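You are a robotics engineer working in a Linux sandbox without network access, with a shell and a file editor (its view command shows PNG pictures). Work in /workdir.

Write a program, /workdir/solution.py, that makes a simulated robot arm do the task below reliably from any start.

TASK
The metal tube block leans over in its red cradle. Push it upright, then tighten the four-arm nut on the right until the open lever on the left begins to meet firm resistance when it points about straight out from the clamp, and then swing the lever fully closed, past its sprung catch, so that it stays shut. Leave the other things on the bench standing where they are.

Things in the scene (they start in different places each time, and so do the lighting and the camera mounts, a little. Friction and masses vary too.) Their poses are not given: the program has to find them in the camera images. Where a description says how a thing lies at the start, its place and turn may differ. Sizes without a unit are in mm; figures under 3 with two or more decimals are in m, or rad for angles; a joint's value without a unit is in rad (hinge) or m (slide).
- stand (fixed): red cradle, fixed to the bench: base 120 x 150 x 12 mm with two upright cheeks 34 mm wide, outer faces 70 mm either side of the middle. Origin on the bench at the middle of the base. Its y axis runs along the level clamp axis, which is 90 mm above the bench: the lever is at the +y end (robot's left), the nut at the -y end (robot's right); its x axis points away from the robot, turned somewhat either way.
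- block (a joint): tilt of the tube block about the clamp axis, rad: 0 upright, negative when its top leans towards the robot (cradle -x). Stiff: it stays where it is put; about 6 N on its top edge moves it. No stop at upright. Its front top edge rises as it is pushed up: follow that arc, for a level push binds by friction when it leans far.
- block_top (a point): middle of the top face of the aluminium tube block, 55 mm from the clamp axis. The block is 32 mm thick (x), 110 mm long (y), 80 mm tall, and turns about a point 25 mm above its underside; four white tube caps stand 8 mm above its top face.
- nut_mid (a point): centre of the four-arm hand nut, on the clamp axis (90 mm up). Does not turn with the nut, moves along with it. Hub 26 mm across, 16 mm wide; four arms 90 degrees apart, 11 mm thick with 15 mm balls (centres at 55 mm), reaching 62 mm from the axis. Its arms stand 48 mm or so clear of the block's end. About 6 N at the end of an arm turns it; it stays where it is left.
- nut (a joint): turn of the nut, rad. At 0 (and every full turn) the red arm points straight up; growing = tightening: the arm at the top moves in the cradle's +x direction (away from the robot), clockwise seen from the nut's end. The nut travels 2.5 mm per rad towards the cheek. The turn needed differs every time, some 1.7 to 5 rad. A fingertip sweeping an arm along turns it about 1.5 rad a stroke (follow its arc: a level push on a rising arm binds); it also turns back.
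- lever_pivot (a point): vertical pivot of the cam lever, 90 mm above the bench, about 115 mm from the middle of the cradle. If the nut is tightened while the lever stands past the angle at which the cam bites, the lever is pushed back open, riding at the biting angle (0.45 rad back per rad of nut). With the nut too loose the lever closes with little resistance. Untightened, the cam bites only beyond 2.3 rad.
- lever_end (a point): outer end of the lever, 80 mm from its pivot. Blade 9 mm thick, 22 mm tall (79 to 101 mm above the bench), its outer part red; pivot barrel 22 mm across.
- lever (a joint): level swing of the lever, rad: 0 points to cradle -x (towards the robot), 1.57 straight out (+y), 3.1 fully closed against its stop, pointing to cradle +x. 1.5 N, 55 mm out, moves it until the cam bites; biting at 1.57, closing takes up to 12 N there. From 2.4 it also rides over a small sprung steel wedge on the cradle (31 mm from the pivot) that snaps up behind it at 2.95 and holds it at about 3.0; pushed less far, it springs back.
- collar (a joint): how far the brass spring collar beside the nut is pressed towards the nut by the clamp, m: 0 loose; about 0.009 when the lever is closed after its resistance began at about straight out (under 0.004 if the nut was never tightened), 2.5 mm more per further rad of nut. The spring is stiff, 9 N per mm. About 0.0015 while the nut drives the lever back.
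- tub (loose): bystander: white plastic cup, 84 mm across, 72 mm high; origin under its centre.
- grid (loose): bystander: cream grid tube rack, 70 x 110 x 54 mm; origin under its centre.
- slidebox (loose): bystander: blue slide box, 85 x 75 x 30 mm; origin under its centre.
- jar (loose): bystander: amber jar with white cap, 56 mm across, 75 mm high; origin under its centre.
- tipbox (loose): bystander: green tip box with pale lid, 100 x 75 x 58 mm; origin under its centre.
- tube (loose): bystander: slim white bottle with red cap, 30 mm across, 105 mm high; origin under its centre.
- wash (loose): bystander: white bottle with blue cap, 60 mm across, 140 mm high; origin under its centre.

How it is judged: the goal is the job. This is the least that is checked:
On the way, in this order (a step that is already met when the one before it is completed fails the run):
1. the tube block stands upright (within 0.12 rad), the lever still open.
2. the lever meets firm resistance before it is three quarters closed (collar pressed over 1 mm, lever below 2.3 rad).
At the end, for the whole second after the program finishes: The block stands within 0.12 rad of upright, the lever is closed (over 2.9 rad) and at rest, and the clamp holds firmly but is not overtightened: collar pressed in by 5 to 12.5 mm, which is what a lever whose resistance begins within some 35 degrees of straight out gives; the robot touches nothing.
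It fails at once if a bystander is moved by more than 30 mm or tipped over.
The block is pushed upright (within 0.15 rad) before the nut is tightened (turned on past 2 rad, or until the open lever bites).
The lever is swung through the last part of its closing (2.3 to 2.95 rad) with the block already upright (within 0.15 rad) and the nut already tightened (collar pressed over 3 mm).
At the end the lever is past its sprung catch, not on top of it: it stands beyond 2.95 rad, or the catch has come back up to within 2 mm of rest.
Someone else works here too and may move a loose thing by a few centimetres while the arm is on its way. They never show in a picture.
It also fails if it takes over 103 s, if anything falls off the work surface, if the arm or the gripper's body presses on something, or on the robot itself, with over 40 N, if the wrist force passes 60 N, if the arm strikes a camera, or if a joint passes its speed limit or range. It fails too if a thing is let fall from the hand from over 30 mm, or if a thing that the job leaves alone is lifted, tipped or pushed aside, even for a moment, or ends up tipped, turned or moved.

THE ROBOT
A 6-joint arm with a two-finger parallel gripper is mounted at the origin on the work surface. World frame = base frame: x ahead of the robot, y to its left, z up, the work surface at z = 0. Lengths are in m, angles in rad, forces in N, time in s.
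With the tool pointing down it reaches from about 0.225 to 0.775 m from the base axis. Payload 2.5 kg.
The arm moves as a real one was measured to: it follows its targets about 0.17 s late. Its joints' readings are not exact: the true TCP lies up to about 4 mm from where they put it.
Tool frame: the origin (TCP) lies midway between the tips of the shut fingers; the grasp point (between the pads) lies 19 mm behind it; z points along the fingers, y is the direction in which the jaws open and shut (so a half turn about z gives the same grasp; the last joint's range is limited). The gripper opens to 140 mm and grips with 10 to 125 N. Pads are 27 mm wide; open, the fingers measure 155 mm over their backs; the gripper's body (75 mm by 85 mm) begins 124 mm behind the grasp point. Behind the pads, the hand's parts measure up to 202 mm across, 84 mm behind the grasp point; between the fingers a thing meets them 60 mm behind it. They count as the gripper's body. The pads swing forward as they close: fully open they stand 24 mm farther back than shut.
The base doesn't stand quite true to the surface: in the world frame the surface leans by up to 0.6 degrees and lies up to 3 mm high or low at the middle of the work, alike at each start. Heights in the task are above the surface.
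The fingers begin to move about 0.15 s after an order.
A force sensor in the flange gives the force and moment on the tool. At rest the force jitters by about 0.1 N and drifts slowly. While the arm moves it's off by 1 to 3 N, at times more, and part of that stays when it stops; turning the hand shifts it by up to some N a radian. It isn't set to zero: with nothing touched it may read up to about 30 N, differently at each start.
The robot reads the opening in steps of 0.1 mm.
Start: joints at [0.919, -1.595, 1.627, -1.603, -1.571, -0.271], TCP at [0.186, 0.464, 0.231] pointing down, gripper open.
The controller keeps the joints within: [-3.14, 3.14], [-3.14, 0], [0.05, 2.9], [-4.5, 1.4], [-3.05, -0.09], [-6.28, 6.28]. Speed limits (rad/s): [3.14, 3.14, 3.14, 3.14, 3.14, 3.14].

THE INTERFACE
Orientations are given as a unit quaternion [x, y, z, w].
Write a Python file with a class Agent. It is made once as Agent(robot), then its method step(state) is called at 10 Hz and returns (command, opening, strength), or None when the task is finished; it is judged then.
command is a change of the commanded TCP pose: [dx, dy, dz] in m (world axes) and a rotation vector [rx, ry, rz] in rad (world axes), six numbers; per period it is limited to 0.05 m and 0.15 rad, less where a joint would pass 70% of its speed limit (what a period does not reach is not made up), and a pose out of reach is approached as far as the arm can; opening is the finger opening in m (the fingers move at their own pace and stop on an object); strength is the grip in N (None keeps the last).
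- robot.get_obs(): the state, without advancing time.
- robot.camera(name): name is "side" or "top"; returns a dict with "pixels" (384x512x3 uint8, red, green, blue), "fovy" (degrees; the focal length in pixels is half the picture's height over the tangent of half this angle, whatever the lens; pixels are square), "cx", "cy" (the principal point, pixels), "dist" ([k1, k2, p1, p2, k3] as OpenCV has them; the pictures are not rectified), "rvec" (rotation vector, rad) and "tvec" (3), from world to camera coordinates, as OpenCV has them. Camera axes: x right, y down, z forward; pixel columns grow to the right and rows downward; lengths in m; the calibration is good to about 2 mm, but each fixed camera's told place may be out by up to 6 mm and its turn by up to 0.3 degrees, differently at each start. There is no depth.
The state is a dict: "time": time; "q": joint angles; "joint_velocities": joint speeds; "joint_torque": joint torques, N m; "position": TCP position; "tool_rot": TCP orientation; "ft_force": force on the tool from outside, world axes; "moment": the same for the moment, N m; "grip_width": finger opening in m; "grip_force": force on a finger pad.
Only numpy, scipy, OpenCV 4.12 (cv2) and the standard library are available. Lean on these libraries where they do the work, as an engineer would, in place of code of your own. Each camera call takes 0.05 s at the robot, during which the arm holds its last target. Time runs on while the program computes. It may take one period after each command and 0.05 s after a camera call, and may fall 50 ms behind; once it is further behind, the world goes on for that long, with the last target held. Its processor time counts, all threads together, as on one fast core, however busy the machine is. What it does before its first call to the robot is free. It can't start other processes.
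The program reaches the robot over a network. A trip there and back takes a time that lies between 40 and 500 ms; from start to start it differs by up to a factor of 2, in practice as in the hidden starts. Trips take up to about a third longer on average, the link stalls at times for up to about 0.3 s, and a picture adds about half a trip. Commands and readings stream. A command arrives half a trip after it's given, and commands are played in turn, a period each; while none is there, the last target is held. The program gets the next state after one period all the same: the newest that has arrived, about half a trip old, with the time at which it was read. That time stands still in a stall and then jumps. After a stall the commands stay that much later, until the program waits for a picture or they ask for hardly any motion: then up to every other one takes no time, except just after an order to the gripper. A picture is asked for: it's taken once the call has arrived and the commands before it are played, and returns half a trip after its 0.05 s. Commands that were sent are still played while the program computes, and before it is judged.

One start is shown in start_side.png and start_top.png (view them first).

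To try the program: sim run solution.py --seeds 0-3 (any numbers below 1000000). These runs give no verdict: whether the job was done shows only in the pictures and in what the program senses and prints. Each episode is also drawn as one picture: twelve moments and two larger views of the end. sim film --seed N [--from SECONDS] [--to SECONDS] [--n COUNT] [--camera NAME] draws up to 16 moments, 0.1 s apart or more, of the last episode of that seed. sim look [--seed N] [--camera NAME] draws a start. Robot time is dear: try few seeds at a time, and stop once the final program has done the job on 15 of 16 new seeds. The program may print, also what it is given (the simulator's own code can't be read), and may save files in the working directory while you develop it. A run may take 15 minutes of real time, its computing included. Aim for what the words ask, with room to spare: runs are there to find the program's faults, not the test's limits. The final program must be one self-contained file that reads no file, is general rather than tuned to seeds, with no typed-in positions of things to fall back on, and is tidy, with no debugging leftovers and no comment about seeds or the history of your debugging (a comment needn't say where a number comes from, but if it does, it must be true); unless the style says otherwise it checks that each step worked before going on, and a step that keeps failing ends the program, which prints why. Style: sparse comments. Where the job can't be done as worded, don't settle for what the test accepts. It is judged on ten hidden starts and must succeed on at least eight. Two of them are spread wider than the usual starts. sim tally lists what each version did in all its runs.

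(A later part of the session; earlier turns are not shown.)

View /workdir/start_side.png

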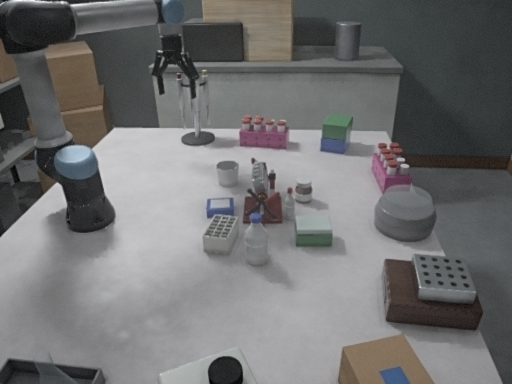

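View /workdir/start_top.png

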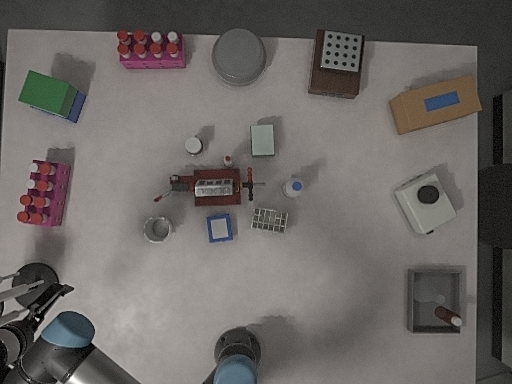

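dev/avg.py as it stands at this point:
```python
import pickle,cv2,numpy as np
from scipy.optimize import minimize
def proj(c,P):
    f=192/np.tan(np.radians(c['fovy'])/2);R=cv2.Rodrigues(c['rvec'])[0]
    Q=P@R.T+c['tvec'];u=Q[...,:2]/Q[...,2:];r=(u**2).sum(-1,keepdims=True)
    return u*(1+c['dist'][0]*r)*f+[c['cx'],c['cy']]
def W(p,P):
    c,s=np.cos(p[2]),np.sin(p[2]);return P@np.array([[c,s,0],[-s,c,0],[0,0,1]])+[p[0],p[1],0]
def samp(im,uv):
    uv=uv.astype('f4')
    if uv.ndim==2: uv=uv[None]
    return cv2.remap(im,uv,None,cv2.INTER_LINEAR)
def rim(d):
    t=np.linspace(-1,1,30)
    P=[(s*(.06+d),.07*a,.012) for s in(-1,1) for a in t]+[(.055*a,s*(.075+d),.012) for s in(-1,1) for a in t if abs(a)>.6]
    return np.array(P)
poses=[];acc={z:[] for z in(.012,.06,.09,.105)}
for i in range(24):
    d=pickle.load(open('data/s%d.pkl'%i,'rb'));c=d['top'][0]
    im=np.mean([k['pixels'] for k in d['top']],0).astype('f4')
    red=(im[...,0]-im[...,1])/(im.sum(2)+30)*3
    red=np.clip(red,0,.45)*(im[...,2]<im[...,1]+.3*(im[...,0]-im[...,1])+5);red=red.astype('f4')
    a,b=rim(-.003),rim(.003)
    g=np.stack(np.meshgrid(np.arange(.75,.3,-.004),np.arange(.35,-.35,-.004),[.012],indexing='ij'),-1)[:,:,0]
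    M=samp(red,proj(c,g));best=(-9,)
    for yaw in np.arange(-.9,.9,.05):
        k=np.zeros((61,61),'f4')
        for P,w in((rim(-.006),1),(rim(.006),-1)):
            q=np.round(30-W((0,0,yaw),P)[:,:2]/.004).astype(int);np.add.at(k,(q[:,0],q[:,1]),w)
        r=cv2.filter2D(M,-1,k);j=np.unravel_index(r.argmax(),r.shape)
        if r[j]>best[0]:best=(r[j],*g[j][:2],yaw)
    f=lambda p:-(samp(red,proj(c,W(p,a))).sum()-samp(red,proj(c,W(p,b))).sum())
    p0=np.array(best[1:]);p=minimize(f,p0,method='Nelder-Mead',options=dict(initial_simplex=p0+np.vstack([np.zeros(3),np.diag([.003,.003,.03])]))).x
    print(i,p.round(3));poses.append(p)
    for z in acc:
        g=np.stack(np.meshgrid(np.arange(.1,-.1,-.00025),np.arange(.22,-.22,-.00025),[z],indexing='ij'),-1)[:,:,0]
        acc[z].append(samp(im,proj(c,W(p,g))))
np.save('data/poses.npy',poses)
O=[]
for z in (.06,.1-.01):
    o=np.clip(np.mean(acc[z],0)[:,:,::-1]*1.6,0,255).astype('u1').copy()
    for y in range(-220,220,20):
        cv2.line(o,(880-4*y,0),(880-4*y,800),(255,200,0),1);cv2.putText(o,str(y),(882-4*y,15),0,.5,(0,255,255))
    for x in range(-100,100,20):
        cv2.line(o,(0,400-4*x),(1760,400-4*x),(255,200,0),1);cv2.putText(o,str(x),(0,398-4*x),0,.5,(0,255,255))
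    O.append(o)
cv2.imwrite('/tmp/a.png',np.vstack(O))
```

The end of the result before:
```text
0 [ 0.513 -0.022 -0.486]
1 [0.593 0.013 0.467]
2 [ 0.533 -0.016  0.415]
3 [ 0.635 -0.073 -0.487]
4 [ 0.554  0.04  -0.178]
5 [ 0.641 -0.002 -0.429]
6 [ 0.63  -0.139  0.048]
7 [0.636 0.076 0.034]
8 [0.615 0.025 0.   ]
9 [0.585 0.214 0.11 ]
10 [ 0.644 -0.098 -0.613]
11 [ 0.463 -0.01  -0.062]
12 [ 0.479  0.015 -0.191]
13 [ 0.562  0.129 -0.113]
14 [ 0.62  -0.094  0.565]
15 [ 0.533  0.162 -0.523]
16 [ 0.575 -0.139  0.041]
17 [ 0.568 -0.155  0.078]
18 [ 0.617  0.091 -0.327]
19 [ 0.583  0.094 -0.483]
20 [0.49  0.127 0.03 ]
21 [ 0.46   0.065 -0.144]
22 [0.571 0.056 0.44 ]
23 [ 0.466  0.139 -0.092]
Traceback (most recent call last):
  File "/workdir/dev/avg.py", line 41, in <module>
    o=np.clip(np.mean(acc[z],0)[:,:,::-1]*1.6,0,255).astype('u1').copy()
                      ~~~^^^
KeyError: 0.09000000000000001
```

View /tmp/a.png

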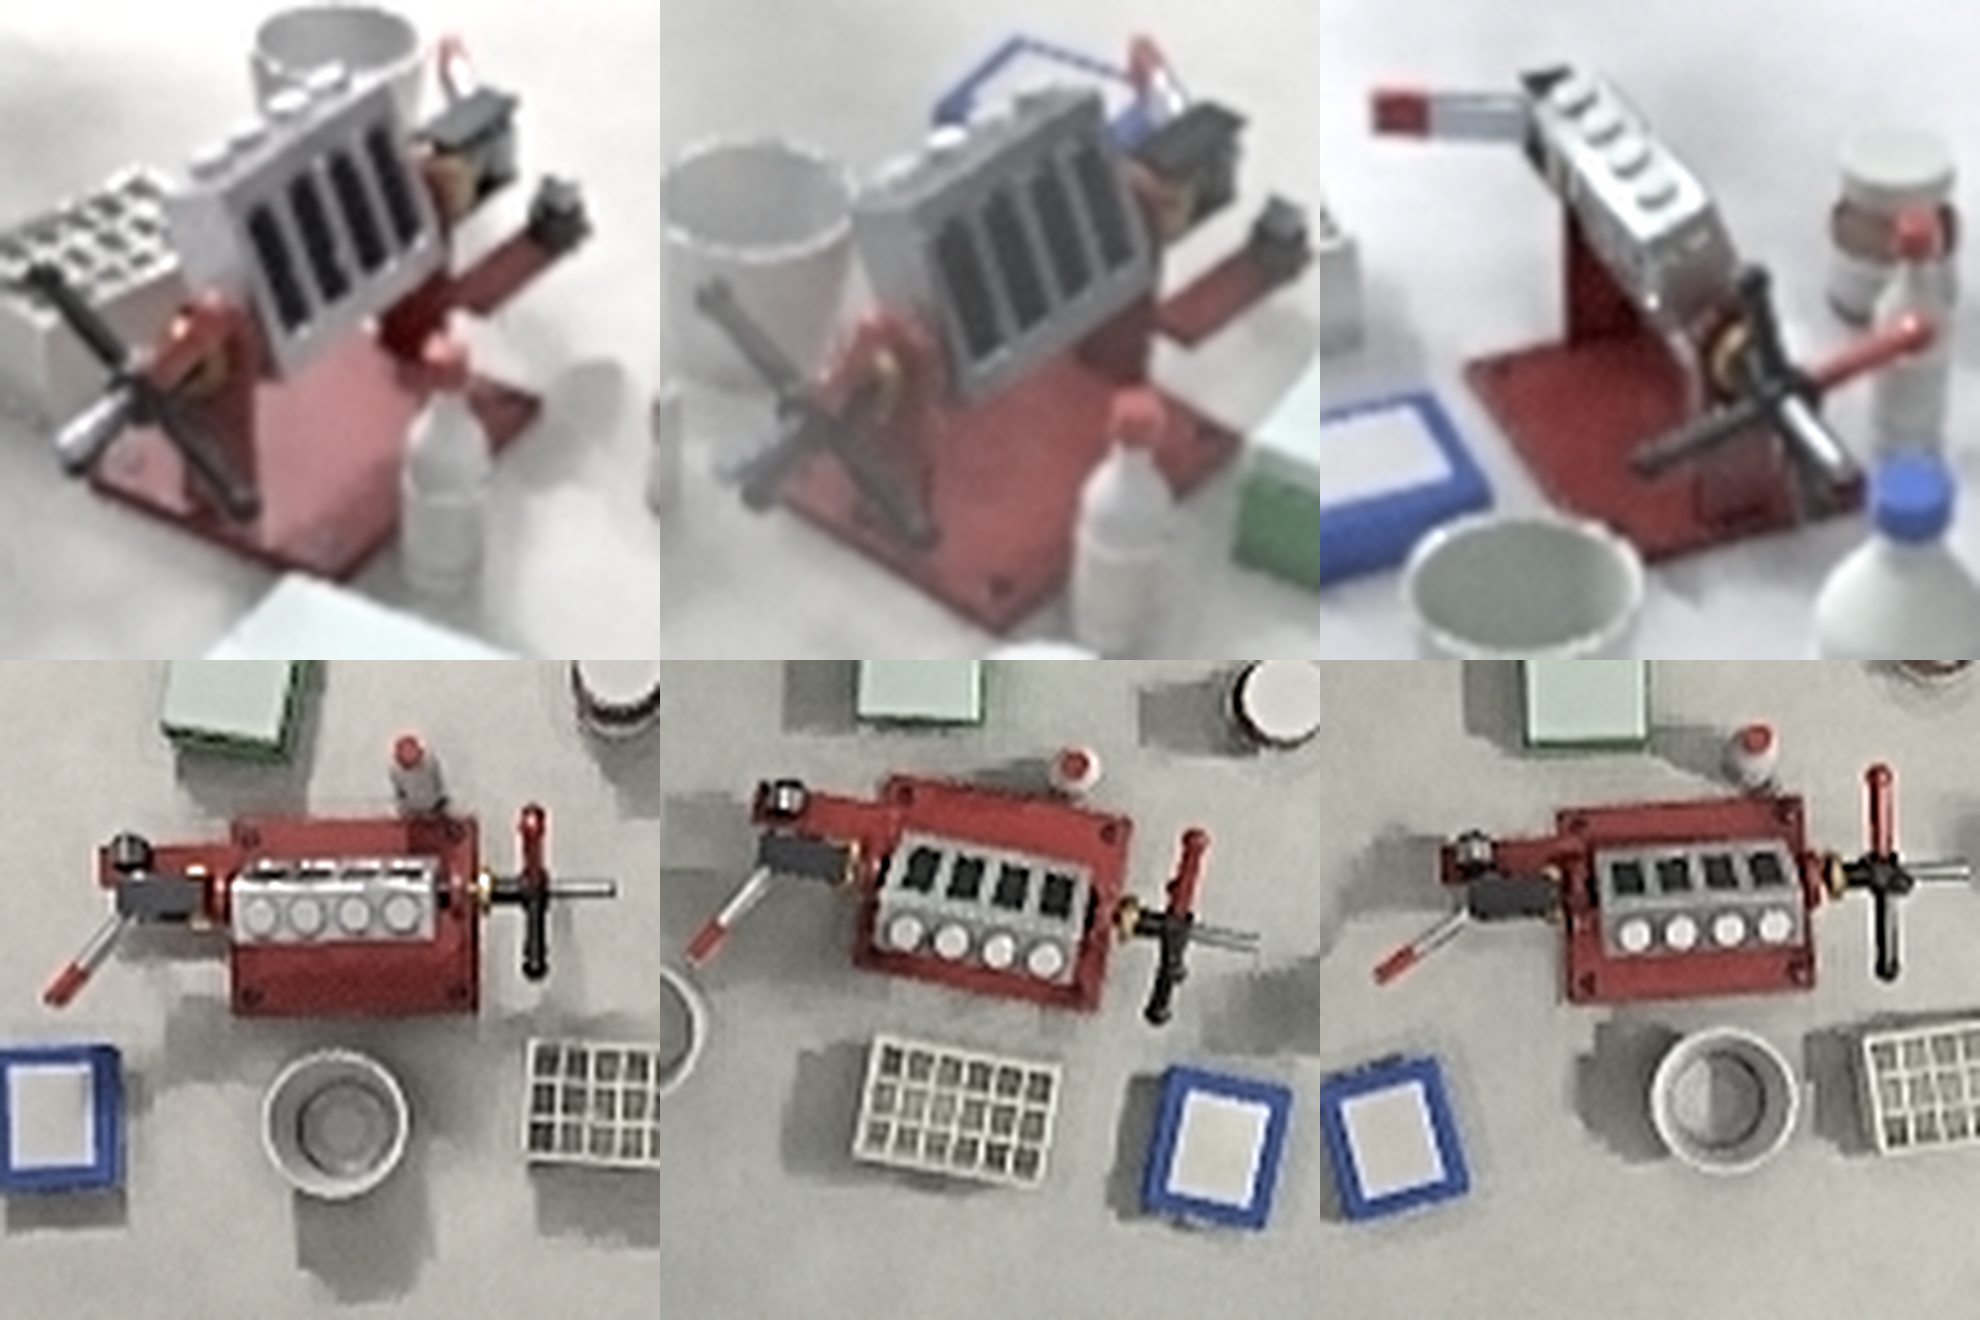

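```bash
cd /workdir; sed -i 's/(.06,.1-.01)/(.06,.09)/' dev/avg.py; python3 dev/avg.py >/dev/null
```

View /tmp/a.png

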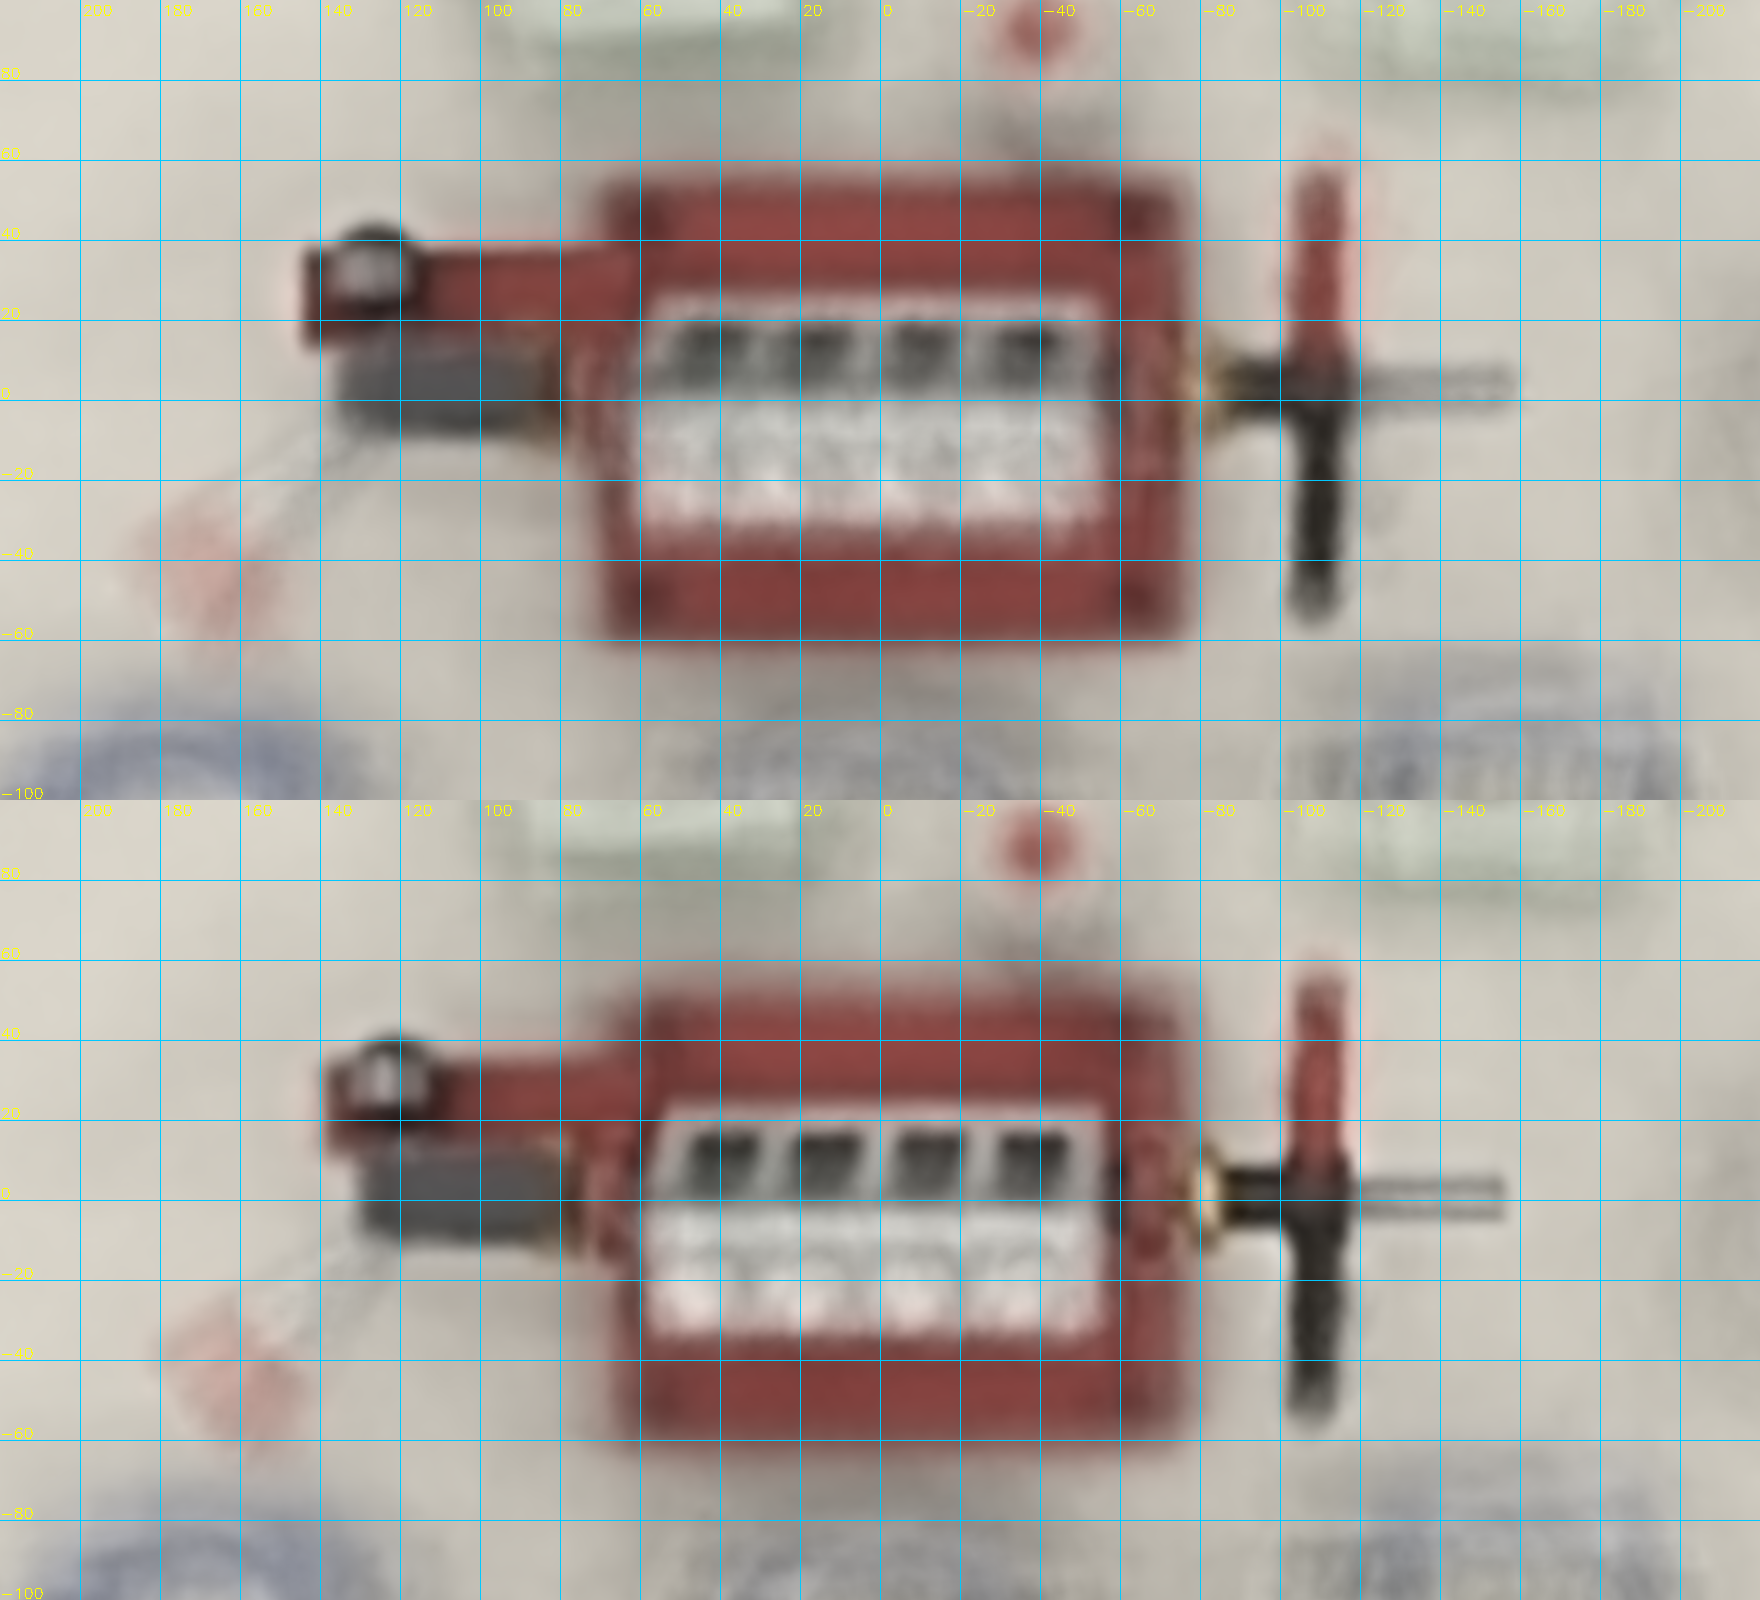

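```bash
cd /workdir; cat > dev/vision.py <<'E'
import cv2
import numpy as np
from scipy.optimize import least_squares
from scipy.spatial.transform import Rotation

cv2.setNumThreads(1)

# Cradle-frame geometry is in mm; world coordinates are in m.
AXIS_Z = 90.0
PIVOT_Y = 115.0
G = dict(piv=115., nut=-110.5, brz=60., hz=106., hy=128., s0=-17., s1=42., sw=8., cr=10., red=55., py=125., pz=77., cp=26., rod=-156., ch=60., bry=143.)

(BENCH, BASE, RED, BRACKET, DARK, HOUSING, STEEL, BRASS, BLOCK_TOP, BLOCK_SIDE, BLOCK_END,
 SLOT, CAP, ARM, RED_ARM, BLADE, RED_TIP) = range(17)
# Usual (brightness, redness) of each surface, relative to the bench's brightness.
SHADES = np.array([(1, 0), (.42, .35), (.4, .3), (.42, .35), (.25, 0), (.38, 0), (.8, 0), (.6, .12),
                   (1.05, 0), (.8, 0), (.75, 0), (.28, 0), (1.15, 0), (.25, 0), (.5, .35), (.85, 0),
                   (.55, .35)])


def box(x, y, z):
    return np.array([(a, b, c) for a in x for b in y for c in z], float)


def cylinder(axis, centre, radius, ends):
    a = np.linspace(0, 2 * np.pi, 12, endpoint=False)
    ring = np.add(centre, radius * np.c_[np.cos(a), np.sin(a)])
    return np.vstack([np.insert(ring, axis, e, axis=1) for e in ends])


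def rot_y(a):
    return np.array([[np.cos(a), 0, np.sin(a)], [0, 1, 0], [-np.sin(a), 0, np.cos(a)]])


def rot_z(a):
    return np.array([[np.cos(a), -np.sin(a), 0], [np.sin(a), np.cos(a), 0], [0, 0, 1]])


def to_world(pose, points):
    return np.asarray(points) @ rot_z(pose[2]).T / 1000 + (pose[0], pose[1], 0)


class Model:
    """The clamp as convex parts, in slabs along its axis so that they can be painted far to near."""

    def __init__(self):
        def cheek(y):
            return np.vstack([box((-17, 17), y, (12,)), cylinder(1, (0, AXIS_Z), 17, y)])

        arm = np.vstack([cylinder(2, (0, 0), 5.5, (10,)), cylinder(2, (0, 0), 6.2, (59,))])
        rows = np.array([-1.5, -.5, .5, 1.5])*G['cp']
        slots = [box((16,), (y - G['sw'], y + G['sw']), (G['s0'], G['s1'])) for y in rows]
        back = [(BLOCK_SIDE, box((16,), (-55, 55), (-25, 55)))] + [(SLOT, s) for s in slots]
        slabs = [
            (None, 'fixed', [(RED, box((-60, 60), (-75, 75), (0, 12))),
                             (BASE, box((-60, 60), (-75, 75), (12,))),
                             (BRACKET, box((15, 38), (60, G['bry']), (G['brz']-5, G['brz']))),
                             (DARK, cylinder(2, (31, G['py']), 12, (G['brz'], G['pz']))),
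                             (STEEL, box((25, 37), (G['py']-7, G['py']+7), (G['pz'], G['pz']+5)))]),
            (900, 'lever', [(BLADE, box((-G['red'], 0), (-4.5, 4.5), (-11, 11))),
                            (RED_TIP, box((-80, -G['red']), (-5, 5), (-11.5, 11.5)))]),
            (105, 'fixed', [(DARK, box((-11, 11), (80, G['hy']), (76, G['hz']))),
                            (HOUSING, box((-11, 11), (80, G['hy']), (G['hz'],)))]),
            (76, 'fixed', [(BRASS, cylinder(1, (0, AXIS_Z), 15, (73, 80)))]),
            (65, 'fixed', [(RED, cheek((G['ch'], 70)))]),
            (0, 'block', [(BLOCK_END, box((-16, 16), (-55, 55), (-25, 55)))] + back
             + [(k, (p * (-1, 1, 1))) for k, p in back]
             + [(BLOCK_TOP, box((-16, 16), (-55, 55), (55,)))]
             + [(CAP, cylinder(2, (0, y), G['cr'], (55, 63))) for y in rows]),
            (-65, 'fixed', [(RED, cheek((-70, -G['ch'])))]),
            (-80, 'fixed', [(BRASS, cylinder(1, (0, AXIS_Z), 14, (-84, -78)))]),
            (-90, 'nut', [(ARM, cylinder(1, (0, 0), 8, (8, 22)))]),
            (-108, 'nut', [(ARM if k else RED_ARM, arm @ rot_y(k * np.pi / 2).T) for k in range(4)]
             + [(ARM, cylinder(1, (0, 0), 13, (-8, 8)))]),
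            (-135, 'fixed', [(STEEL, cylinder(1, (0, AXIS_Z), 5, (G['rod'], -116)))]),
        ]
        self.parts, points, owners = [], [], []
        for y, owner, parts in slabs:
            for label, p in parts:
                facing = np.sign(p[0, 0]) if label in (BLOCK_SIDE, SLOT) else 0
                self.parts.append((y, label, facing, slice(len(points), len(points) + len(p))))
                points += list(p)
                owners += [owner] * len(p)
        self.points = np.array(points)
        self.of = {o: np.array(owners) == o for o in ('block', 'nut', 'lever')}

    def posed(self, block, nut, lever):
        p, of = self.points.copy(), self.of
        p[of['block']] = p[of['block']] @ rot_y(block).T + (0, 0, AXIS_Z)
        p[of['nut']] = p[of['nut']] @ rot_y(nut).T + (0, nut_y(nut), AXIS_Z)
        p[of['lever']] = p[of['lever']] @ rot_z(-lever).T + (0, G['piv'], AXIS_Z)
        return p


def nut_y(nut):
    return G['nut'] + 2.5 * nut


class View:
    """One camera's picture of the clamp, compared with a drawing of the model."""
    SCALE = 3

    def __init__(self, shot):
        self.rot = cv2.Rodrigues(np.asarray(shot['rvec'], float))[0]
        self.shift = np.asarray(shot['tvec'], float)
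        self.eye = -self.rot.T @ self.shift
        self.focal = shot['pixels'].shape[0] / 2 / np.tan(np.radians(shot['fovy']) / 2)
        self.centre = np.array([shot['cx'], shot['cy']])
        self.dist = np.asarray(shot['dist'], float)
        self.rgb = shot['pixels'].astype(np.float32)
        self.shades = SHADES.copy()
        self.pose = None

    def project(self, points):
        # Much faster than cv2.projectPoints, which also works out Jacobians.
        c = points @ self.rot.T + self.shift
        x, y = c[..., 0] / c[..., 2], c[..., 1] / c[..., 2]
        k1, k2, p1, p2, k3 = self.dist
        r = x * x + y * y
        k = 1 + r * (k1 + r * (k2 + r * k3))
        return np.stack([x * k + 2 * p1 * x * y + p2 * (r + 2 * x * x),
                         y * k + 2 * p2 * x * y + p1 * (r + 2 * y * y)], -1) * self.focal + self.centre

    def find_base(self):
        """Coarse cradle pose: the best match of a red rectangle with a bracket at its +y end."""
        r, g, b = cv2.split(self.rgb)
        red = np.clip((r - g - 2 * np.abs(b - g)) / (r + g + b + 30) * 3, 0, .3)
        cell = .004
        grid = np.stack(np.meshgrid(np.arange(.25, .9, cell), np.arange(-.45, .45, cell), [.012],
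                                    indexing='ij'), -1)[:, :, 0]
        plan = cv2.remap(red, self.project(grid).astype(np.float32), None, cv2.INTER_LINEAR)
        offsets = np.stack(np.meshgrid(*[np.arange(-25, 26) * cell * 1000] * 2, [0], indexing='ij'), -1)[:, :, 0]
        best = (-np.inf, None)
        for yaw in np.arange(-1.1, 1.11, .05):
            x, y, _ = np.abs(offsets @ rot_z(yaw)).transpose(2, 0, 1)
            out = np.maximum(x - 60, y - 75)
            kernel = 1.0 * ((out < 0) & (out > -16)) - 1.0 * ((out > 0) & (out < 14))
            score = cv2.filter2D(plan, -1, kernel)
            at = np.unravel_index(score.argmax(), score.shape)
            if score[at] > best[0]:
                best = (score[at], np.array([*grid[at][:2], yaw]))
        return best

    def crop(self, pose):
        self.pose = np.array(pose)
        uv = self.project(to_world(pose, np.vstack([box((-70, 70), (-165, 85), (0, 160)), box((-90, 90), (85, 205), (70, 110))])))
        self.lo = np.maximum(uv.min(0).astype(int) - 2, 0)
        self.hi = np.minimum(uv.max(0).astype(int) + 3, self.rgb.shape[1::-1])
        self.load(self.rgb)

    def load(self, pixels):
        rgb = pixels[self.lo[1]:self.hi[1], self.lo[0]:self.hi[0]].astype(np.float32)
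        rgb /= np.percentile(rgb.reshape(-1, 3), 60, axis=0).astype(np.float32)
        self.seen = cv2.GaussianBlur(cv2.merge([rgb @ np.float32([.3, .59, .11]), rgb[..., 0] - rgb[..., 1]]), (0, 0), .6)
        self.weight = np.ones(self.seen.shape[:2], np.float32)

    def labels(self, pose, joints):
        uv = self.project(to_world(pose, MODEL.posed(*joints)))
        uv = np.round(((uv - self.lo + .5) * self.SCALE - .5) * 16).astype(np.int32)
        eye = (self.eye - (pose[0], pose[1], 0)) @ rot_z(pose[2]) * 1000
        facing = np.sign(((eye - (0, 0, AXIS_Z)) @ rot_y(joints[0]))[0])
        image = np.zeros((self.hi - self.lo)[::-1] * self.SCALE, np.uint8)
        for _, label, side, rows in sorted(MODEL.parts, key=lambda p: -np.inf if p[0] is None else -abs(p[0] - eye[1])):
            if side in (0, facing):
                cv2.fillConvexPoly(image, cv2.convexHull(uv[rows]), label, cv2.LINE_8, 4)
        return image

    def soften(self, image):
        small = cv2.resize(image, tuple(self.hi - self.lo), interpolation=cv2.INTER_AREA)
        return cv2.GaussianBlur(small, (5, 5), .8)

    def draw(self, pose, joints):
        labels = self.labels(pose, joints)
        tables = np.zeros((2, 256), np.float32)
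        tables[:, :len(SHADES)] = self.shades.T
        return cv2.merge([self.soften(cv2.LUT(labels, t)) for t in tables])

    def misfit(self, pose, joints):
        e = (self.draw(pose, joints) - self.seen) / np.float32([.2, .1])
        return (e / np.sqrt(1 + e * e / 4) * self.weight[..., None]).ravel()

    def cost(self, pose, joints):
        e = self.misfit(pose, joints)
        return float(e @ e)

    def learn_shades(self, joints):
        labels = self.labels(self.pose, joints)
        cover = np.stack([self.soften((labels == k).astype(np.float32)).ravel() for k in range(len(SHADES))], 1)
        w = cover * self.weight.reshape(-1, 1)
        prior = 3.0
        self.shades = np.linalg.solve(w.T @ cover + prior * np.eye(len(SHADES)), w.T @ self.seen.reshape(-1, 2) + prior * SHADES)

    def refine(self, joints, free):
        """Gauss-Newton on the chosen entries of (x, y, yaw, block, nut, lever)."""
        v = np.r_[self.pose, joints]
        step = np.array([.0012, .0012, .01, .025, .03, .02])
        for _ in range(4):
            f = lambda u: self.misfit(u[:3], u[3:])
            jac = np.stack([(f(v + d) - f(v - d)) / 2 for d in np.diag(step)[free]], 1)
            move = -np.linalg.solve(jac.T @ jac + .1 * np.eye(len(free)), jac.T @ f(v))
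            v[free] += np.clip(move*1.3, -3, 3) * step[free]
        self.pose = v[:3]
        return v[3:]


def scan(views, joints, index, values):
    costs = []
    for value in values:
        trial = np.array(joints, float)
        trial[index] = value
        costs.append(sum(v.cost(v.pose, trial) for v in views))
    return np.array(costs)

MODEL = Model()
E
cat > dev/tv.py <<'E'
import sys,pickle,time;sys.path.insert(0,'dev')
from vision import *
import vision
def fit(i):
    d=pickle.load(open('data/s%d.pkl'%i,'rb'))
    t0=time.process_time()
    top,side=View(d['top'][0]),View(d['side'][0])
    sc,pose=top.find_base();top.crop(pose);j=np.array([-.4,.8,.8])
    rng=[np.arange(-1.1,.4,.07),np.arange(-.6,2.4,.08),np.arange(0,2,.06)]
    top.refine(j,[0,1,2])
    for k in (0,2,1): j[k]=rng[k][scan([top],j,k,rng[k]).argmin()]
    for _ in range(2):
        top.learn_shades(j);j=top.refine(j,[0,1,2,3,4,5])
    side.crop(top.pose)
    c=[top.pose+(a,b,0) for a in np.arange(-.016,.017,.004) for b in np.arange(-.028,.029,.007)]
    side.pose=min(c,key=lambda p:side.cost(p,j));js=j.copy()
    for k in (1,0): js[k]=rng[k][scan([side],js,k,rng[k]).argmin()]
    for _ in range(2):
        side.learn_shades(js);js=side.refine(js,[0,1,3,4,5])
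    print(i,round(sc,1),top.pose.round(4),((side.pose-top.pose)*1000).round(1),j.round(2),(js-j).round(2),round(time.process_time()-t0,2))
    return top,side,j,js
def pic(v,j):
    f=lambda a:np.clip(np.dstack([a[...,0]-.3*a[...,1],a[...,0]-.3*a[...,1],a[...,0]+.7*a[...,1]])*180,0,255).astype('u1')
    return cv2.resize(np.hstack([f(v.seen),f(v.draw(v.pose,j))]),(960,400),interpolation=cv2.INTER_CUBIC)
if __name__=='__main__':
    R=[fit(i) for i in range(24)]
    pickle.dump(R,open('data/fits.pkl','wb'))
    cv2.imwrite('/tmp/a.png',np.vstack([np.hstack([pic(R[i][0],R[i][2]),pic(R[i][1],R[i][3])]) for i in (0,1,7,10)]))
E
OMP_NUM_THREADS=1 OPENBLAS_NUM_THREADS=1 python3 dev/tv.py
```

View /tmp/a.png

```text
0 104.9 [ 0.5134 -0.0233 -0.4792] [-7.   2.5  0. ] [-0.37  0.63  0.82] [-0.    0.01  0.  ] 0.36
1 106.7 [0.594  0.0124 0.4714] [  8.  -12.7   0. ] [-0.35  1.31  0.54] [-0.05 -0.02  0.1 ] 0.35
2 107.2 [ 0.5327 -0.0171  0.4151] [3.9 0.5 0. ] [-0.45  1.04  0.73] [ 0.15 -0.06  0.03] 0.34
3 94.3 [ 0.6362 -0.0741 -0.4948] [0.3 3.7 0. ] [-0.43  1.57  0.79] [-0.05 -0.25 -0.02] 0.35
4 93.2 [ 0.5538  0.04   -0.1829] [-2.8  5.2  0. ] [-0.32  0.76  0.83] [-0.01 -0.03 -0.03] 0.3
5 98.1 [ 0.6423 -0.0039 -0.4293] [-2.2  6.8  0. ] [-0.46  1.36  0.99] [ 0.01 -0.7  -0.02] 0.34
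6 92.6 [ 0.6309 -0.1391  0.051 ] [2.9 7.5 0. ] [-0.42  0.92  1.08] [ 0.01 -0.02  0.03] 0.29
7 94.9 [0.6356 0.0763 0.0488] [-4.5  6.3  0. ] [-0.29  0.62  0.72] [ 0.26 -0.09  0.08] 0.27
8 106.4 [0.6161 0.025  0.0038] [-12.2   3.    0. ] [-0.45  0.39  0.63] [-0.02 -0.05 -0.  ] 0.3
9 90.4 [0.5859 0.2139 0.1023] [-2.3 -0.8  0. ] [-0.51  0.71  0.8 ] [-0.05 -0.    0.09] 0.28
10 103.2 [ 0.645  -0.0991 -0.6152] [-2.7 14.   0. ] [-0.46  0.47  0.57] [ 0. -0.  0.] 0.41
11 111.2 [ 0.4632 -0.011  -0.0732] [ 3.5 11.6  0. ] [-0.46  1.42  0.65] [-0.06 -0.38  0.02] 0.3
12 98.7 [ 0.4777  0.0136 -0.1848] [-9.3  4.   0. ] [-0.47  1.2   0.56] [-0.04 -0.05 -0.01] 0.32
13 86.7 [ 0.5619  0.1287 -0.1113] [-9.2  6.4  0. ] [-0.36  0.34  0.97] [-0.12  0.01 -0.02] 0.29
14 95.0 [ 0.6204 -0.0954  0.5695] [ 0.5 -6.2  0. ] [-0.25  0.66  0.98] [0.15 0.03 0.01] 0.4
15 79.6 [ 0.5333  0.1629 -0.5165] [-0.5  3.   0. ] [-0.42  0.5   0.64] [-0.06 -0.02  0.04] 0.35
16 102.9 [ 0.575  -0.1399  0.0438] [3.4 2.1 0. ] [-0.46  1.39  1.06] [-0.05 -0.02 -0.03] 0.3
17 90.2 [ 0.5682 -0.1557  0.0785] [ 3.5 -6.1  0. ] [-0.32  1.04  0.8 ] [-0.03 -0.02  0.04] 0.32
18 83.6 [ 0.6165  0.0909 -0.3226] [-3.3  0.8  0. ] [-0.35  1.11  0.82] [-0.04 -0.07 -0.03] 0.35
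19 90.2 [ 0.5824  0.0932 -0.4888] [-3.7 15.7  0. ] [-0.42  1.42  1.01] [-0.05 -0.42  0.03] 0.36
20 75.9 [0.489  0.1265 0.0414] [-7.3 -8.9  0. ] [-0.32  0.76  0.64] [-0.01 -0.02  0.06] 0.28
21 99.3 [ 0.4612  0.0645 -0.1505] [0.4 0.9 0. ] [-0.32  1.13  0.96] [-0.03 -0.06 -0.02] 0.31
22 102.8 [0.5721 0.0549 0.4335] [-1.8 15.   0. ] [-0.25  1.17  0.75] [ 0.14 -0.1   0.04] 0.36
23 89.3 [ 0.4649  0.139  -0.0879] [-10.4   4.9   0. ] [-0.38  0.6   0.58] [-0.02 -0.05  0.06] 0.3
```

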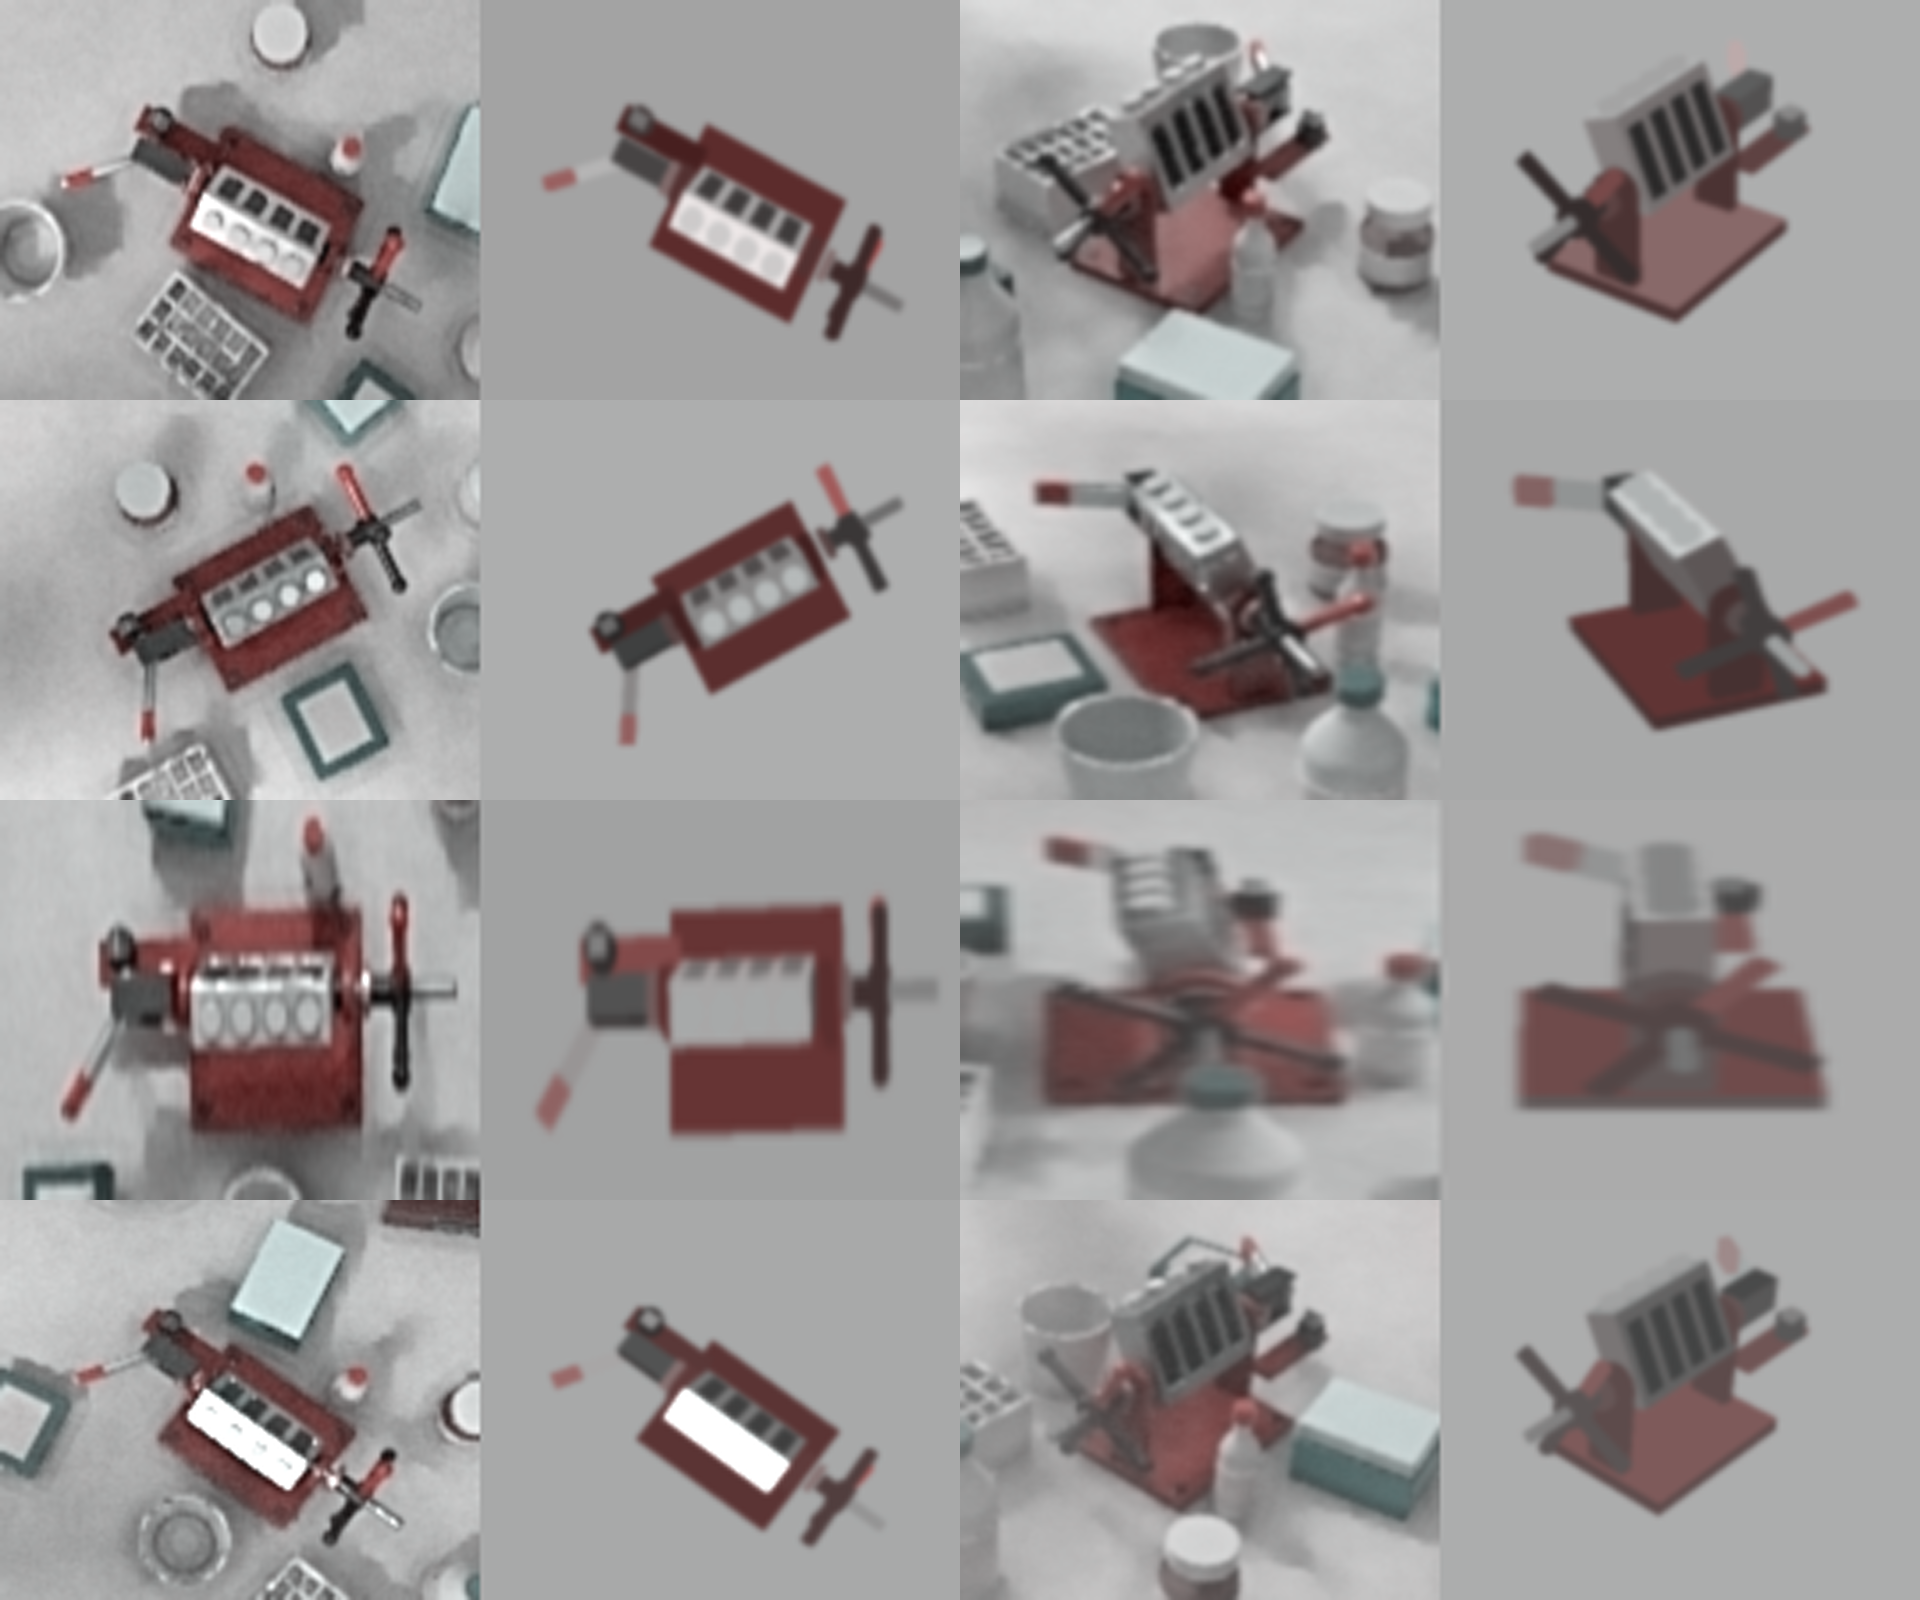

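```bash
cd /workdir; python3 - <<'E'
s=open('dev/vision.py').read()
s=s.replace("""        for _, label, side, rows in sorted(MODEL.parts, key=lambda p: -np.inf if p[0] is None else -abs(p[0] - eye[1])):
""","""        red_first = np.dot(rot_y(joints[1])[:, 2], eye - (0, 0, AXIS_Z)) < 0
        for _, label, side, rows in sorted(MODEL.parts, key=lambda p: (-np.inf if p[0] is None else -abs(p[0] - eye[1]), p[1] == RED_ARM and not red_first)):
""")
open('dev/vision.py','w').write(s)
E
cat > dev/geo.py <<'E'
import sys,pickle,time;sys.path.insert(0,'dev')
from vision import *
import vision,tv
for it in range(3):
    R=[tv.fit(i) for i in range(24)]
    def tot():
        vision.MODEL=Model()
        return sum(t.cost(t.pose,j)+s.cost(s.pose,js) for t,s,j,js in R)
    for k in G:
        g=G[k];ds=np.arange(-4,4.1,1.);c=[]
        for d in ds: G[k]=g+d;c.append(tot())
        G[k]=float(g+ds[np.argmin(c)])
    tot();print(G)
for v in (0,1): print(np.mean([r[v].shades for r in R],0).round(2).tolist())
E
export OMP_NUM_THREADS=1 OPENBLAS_NUM_THREADS=1; python3 dev/geo.py | tail -29; python3 - <<'E'
import numpy as np
q=[ 0.918696, -1.5945  ,  1.6272  , -1.6035  , -1.5708  , -0.271308]
for d,a in (([.1625,0,0,.1333,.0997,.0996],[0,-.425,-.3922,0,0,0]),([.089159,0,0,.10915,.09465,.0823],[0,-.425,-.39225,0,0,0])):
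  T=np.diag([-1.,-1,1,1])
  for qi,di,ai,al in zip(q,d,a,[np.pi/2,0,0,np.pi/2,-np.pi/2,0]):
    c,s,ca,sa=np.cos(qi),np.sin(qi),np.cos(al),np.sin(al)
    T=T@np.array([[c,-s*ca,s*sa,ai*c],[s,c*ca,-c*sa,ai*s],[0,sa,ca,di],[0,0,0,1]]);print(T[:3,3].round(4))
E
```

```text
23 89.3 [ 0.465   0.1389 -0.0867] [-10.5   5.7   0. ] [-0.37  0.61  0.59] [-0.   -0.07  0.05] 0.3
{'piv': 113.0, 'nut': -110.5, 'brz': 52.0, 'hz': 108.0, 'hy': 126.0, 's0': -9.0, 's1': 44.0, 'sw': 9.0, 'cr': 7.0, 'red': 57.0, 'py': 126.0, 'pz': 69.0, 'cp': 26.0, 'rod': -155.0, 'ch': 56.0, 'bry': 145.0}
0 104.9 [ 0.5134 -0.0234 -0.4815] [-7.7  4.2  0. ] [-0.37  0.64  0.83] [ 0.03 -0.01  0.01] 0.39
1 106.7 [0.5942 0.0124 0.4695] [  7.8 -12.6   0. ] [-0.36  1.3   0.56] [-0.05 -0.    0.09] 0.42
2 107.2 [ 0.5328 -0.017   0.415 ] [3.9 0.7 0. ] [-0.45  1.03  0.75] [ 0.13 -0.05  0.02] 0.38
3 94.3 [ 0.6363 -0.0741 -0.4959] [-0.  4.  0.] [-0.44  1.48  0.81] [-0.02 -0.16 -0.01] 0.41
4 93.2 [ 0.5539  0.0402 -0.1832] [-3.2  5.9  0. ] [-0.34  0.79  0.85] [-0.   -0.06 -0.05] 0.35
5 98.1 [ 0.6426 -0.0035 -0.4292] [-3.   7.7  0. ] [-0.46  0.72  1.  ] [ 0.03 -0.04  0.  ] 0.37
6 92.6 [ 0.6311 -0.1391  0.0501] [2.7 8.1 0. ] [-0.42  0.92  1.08] [ 0.01 -0.02  0.03] 0.31
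7 94.9 [0.636  0.0765 0.0468] [-4.2  7.4  0. ] [-0.3   0.57  0.73] [ 0.01 -0.04  0.05] 0.3
8 106.4 [0.6161 0.025  0.0028] [-12.3   3.8   0. ] [-0.46  0.41  0.65] [-0.01 -0.06 -0.01] 0.31
9 90.4 [0.586  0.214  0.1004] [-2.1  0.3  0. ] [-0.51  0.72  0.82] [-0.03 -0.01  0.06] 0.29
10 103.2 [ 0.6451 -0.0993 -0.6155] [-3.1 14.8  0. ] [-0.46  0.48  0.59] [ 0.03 -0.01  0.  ] 0.41
11 111.2 [ 0.4635 -0.0109 -0.0691] [ 3.1 12.1  0. ] [-0.46  1.08  0.68] [-0.05 -0.04  0.02] 0.34
12 98.7 [ 0.478   0.0135 -0.1831] [-9.9  4.4  0. ] [-0.47  1.14  0.59] [-0.02  0.   -0.01] 0.35
13 86.7 [ 0.562   0.129  -0.1103] [-9.6  7.5  0. ] [-0.37  0.36  0.98] [-0.08 -0.01 -0.01] 0.32
14 95.0 [ 0.6208 -0.0957  0.568 ] [ 0.3 -5.9  0. ] [-0.26  0.66  0.99] [0.16 0.03 0.02] 0.43
15 79.6 [ 0.5335  0.1628 -0.5145] [-0.9  3.   0. ] [-0.42  0.54  0.67] [-0.01 -0.06  0.04] 0.39
16 102.9 [ 0.575  -0.14    0.0442] [3.3 2.3 0. ] [-0.47  1.4   1.07] [-0.03 -0.03 -0.03] 0.33
17 90.2 [ 0.5682 -0.1558  0.079 ] [ 3.3 -5.5  0. ] [-0.32  1.04  0.82] [-0.02 -0.02  0.03] 0.32
18 83.6 [ 0.6167  0.0908 -0.3221] [-3.5  1.   0. ] [-0.36  1.08  0.84] [-0.02 -0.04 -0.03] 0.38
19 90.2 [ 0.5827  0.0935 -0.4882] [-3.9 16.1  0. ] [-0.43  1.04  1.02] [-0.02 -0.04  0.02] 0.42
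20 75.9 [0.4888 0.1267 0.0414] [-7.5 -7.9  0. ] [-0.35  0.74  0.66] [ 0.03 -0.    0.04] 0.32
21 99.3 [ 0.4612  0.0645 -0.1492] [0.3 1.1 0. ] [-0.32  1.08  0.98] [-0.01 -0.02 -0.01] 0.38
22 102.8 [0.5722 0.0551 0.4336] [-2.3 14.1  0. ] [-0.26  1.1   0.77] [-0.12 -0.02  0.04] 0.43
23 89.3 [ 0.465   0.1389 -0.0865] [-10.8   6.1   0. ] [-0.37  0.61  0.61] [-0.   -0.06  0.04] 0.34
{'piv': 112.0, 'nut': -110.5, 'brz': 51.0, 'hz': 108.0, 'hy': 126.0, 's0': -8.0, 's1': 44.0, 'sw': 9.0, 'cr': 7.0, 'red': 58.0, 'py': 126.0, 'pz': 68.0, 'cp': 26.0, 'rod': -155.0, 'ch': 56.0, 'bry': 145.0}
[[0.93, -0.0], [0.38, 0.27], [0.34, 0.2], [0.36, 0.26], [0.18, 0.03], [0.39, 0.0], [0.73, 0.01], [0.54, 0.12], [0.87, 0.01], [0.91, 0.02], [0.66, 0.01], [0.32, 0.01], [1.15, -0.01], [0.28, 0.02], [0.49, 0.31], [0.88, 0.01], [0.59, 0.26]]
[[0.95, -0.0], [0.5, 0.24], [0.42, 0.14], [0.44, 0.23], [0.36, 0.02], [0.39, -0.0], [0.7, 0.02], [0.52, 0.12], [0.83, -0.02], [0.71, 0.03], [0.71, 0.01], [0.43, -0.0], [0.97, -0.01], [0.35, 0.04], [0.53, 0.26], [0.91, -0.01], [0.69, 0.17]]
[0.     0.     0.1625]
[-0.0061 -0.008   0.5874]
[0.2318 0.3036 0.5746]
[0.1258 0.3844 0.5746]
[0.1863 0.4637 0.5746]
[0.1863 0.4637 0.475 ]
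[0.     0.     0.0892]
[-0.0061 -0.008   0.514 ]
[0.2318 0.3036 0.5012]
[0.145  0.3698 0.5012]
[0.2025 0.4451 0.5012]
[0.2025 0.4451 0.4189]
```

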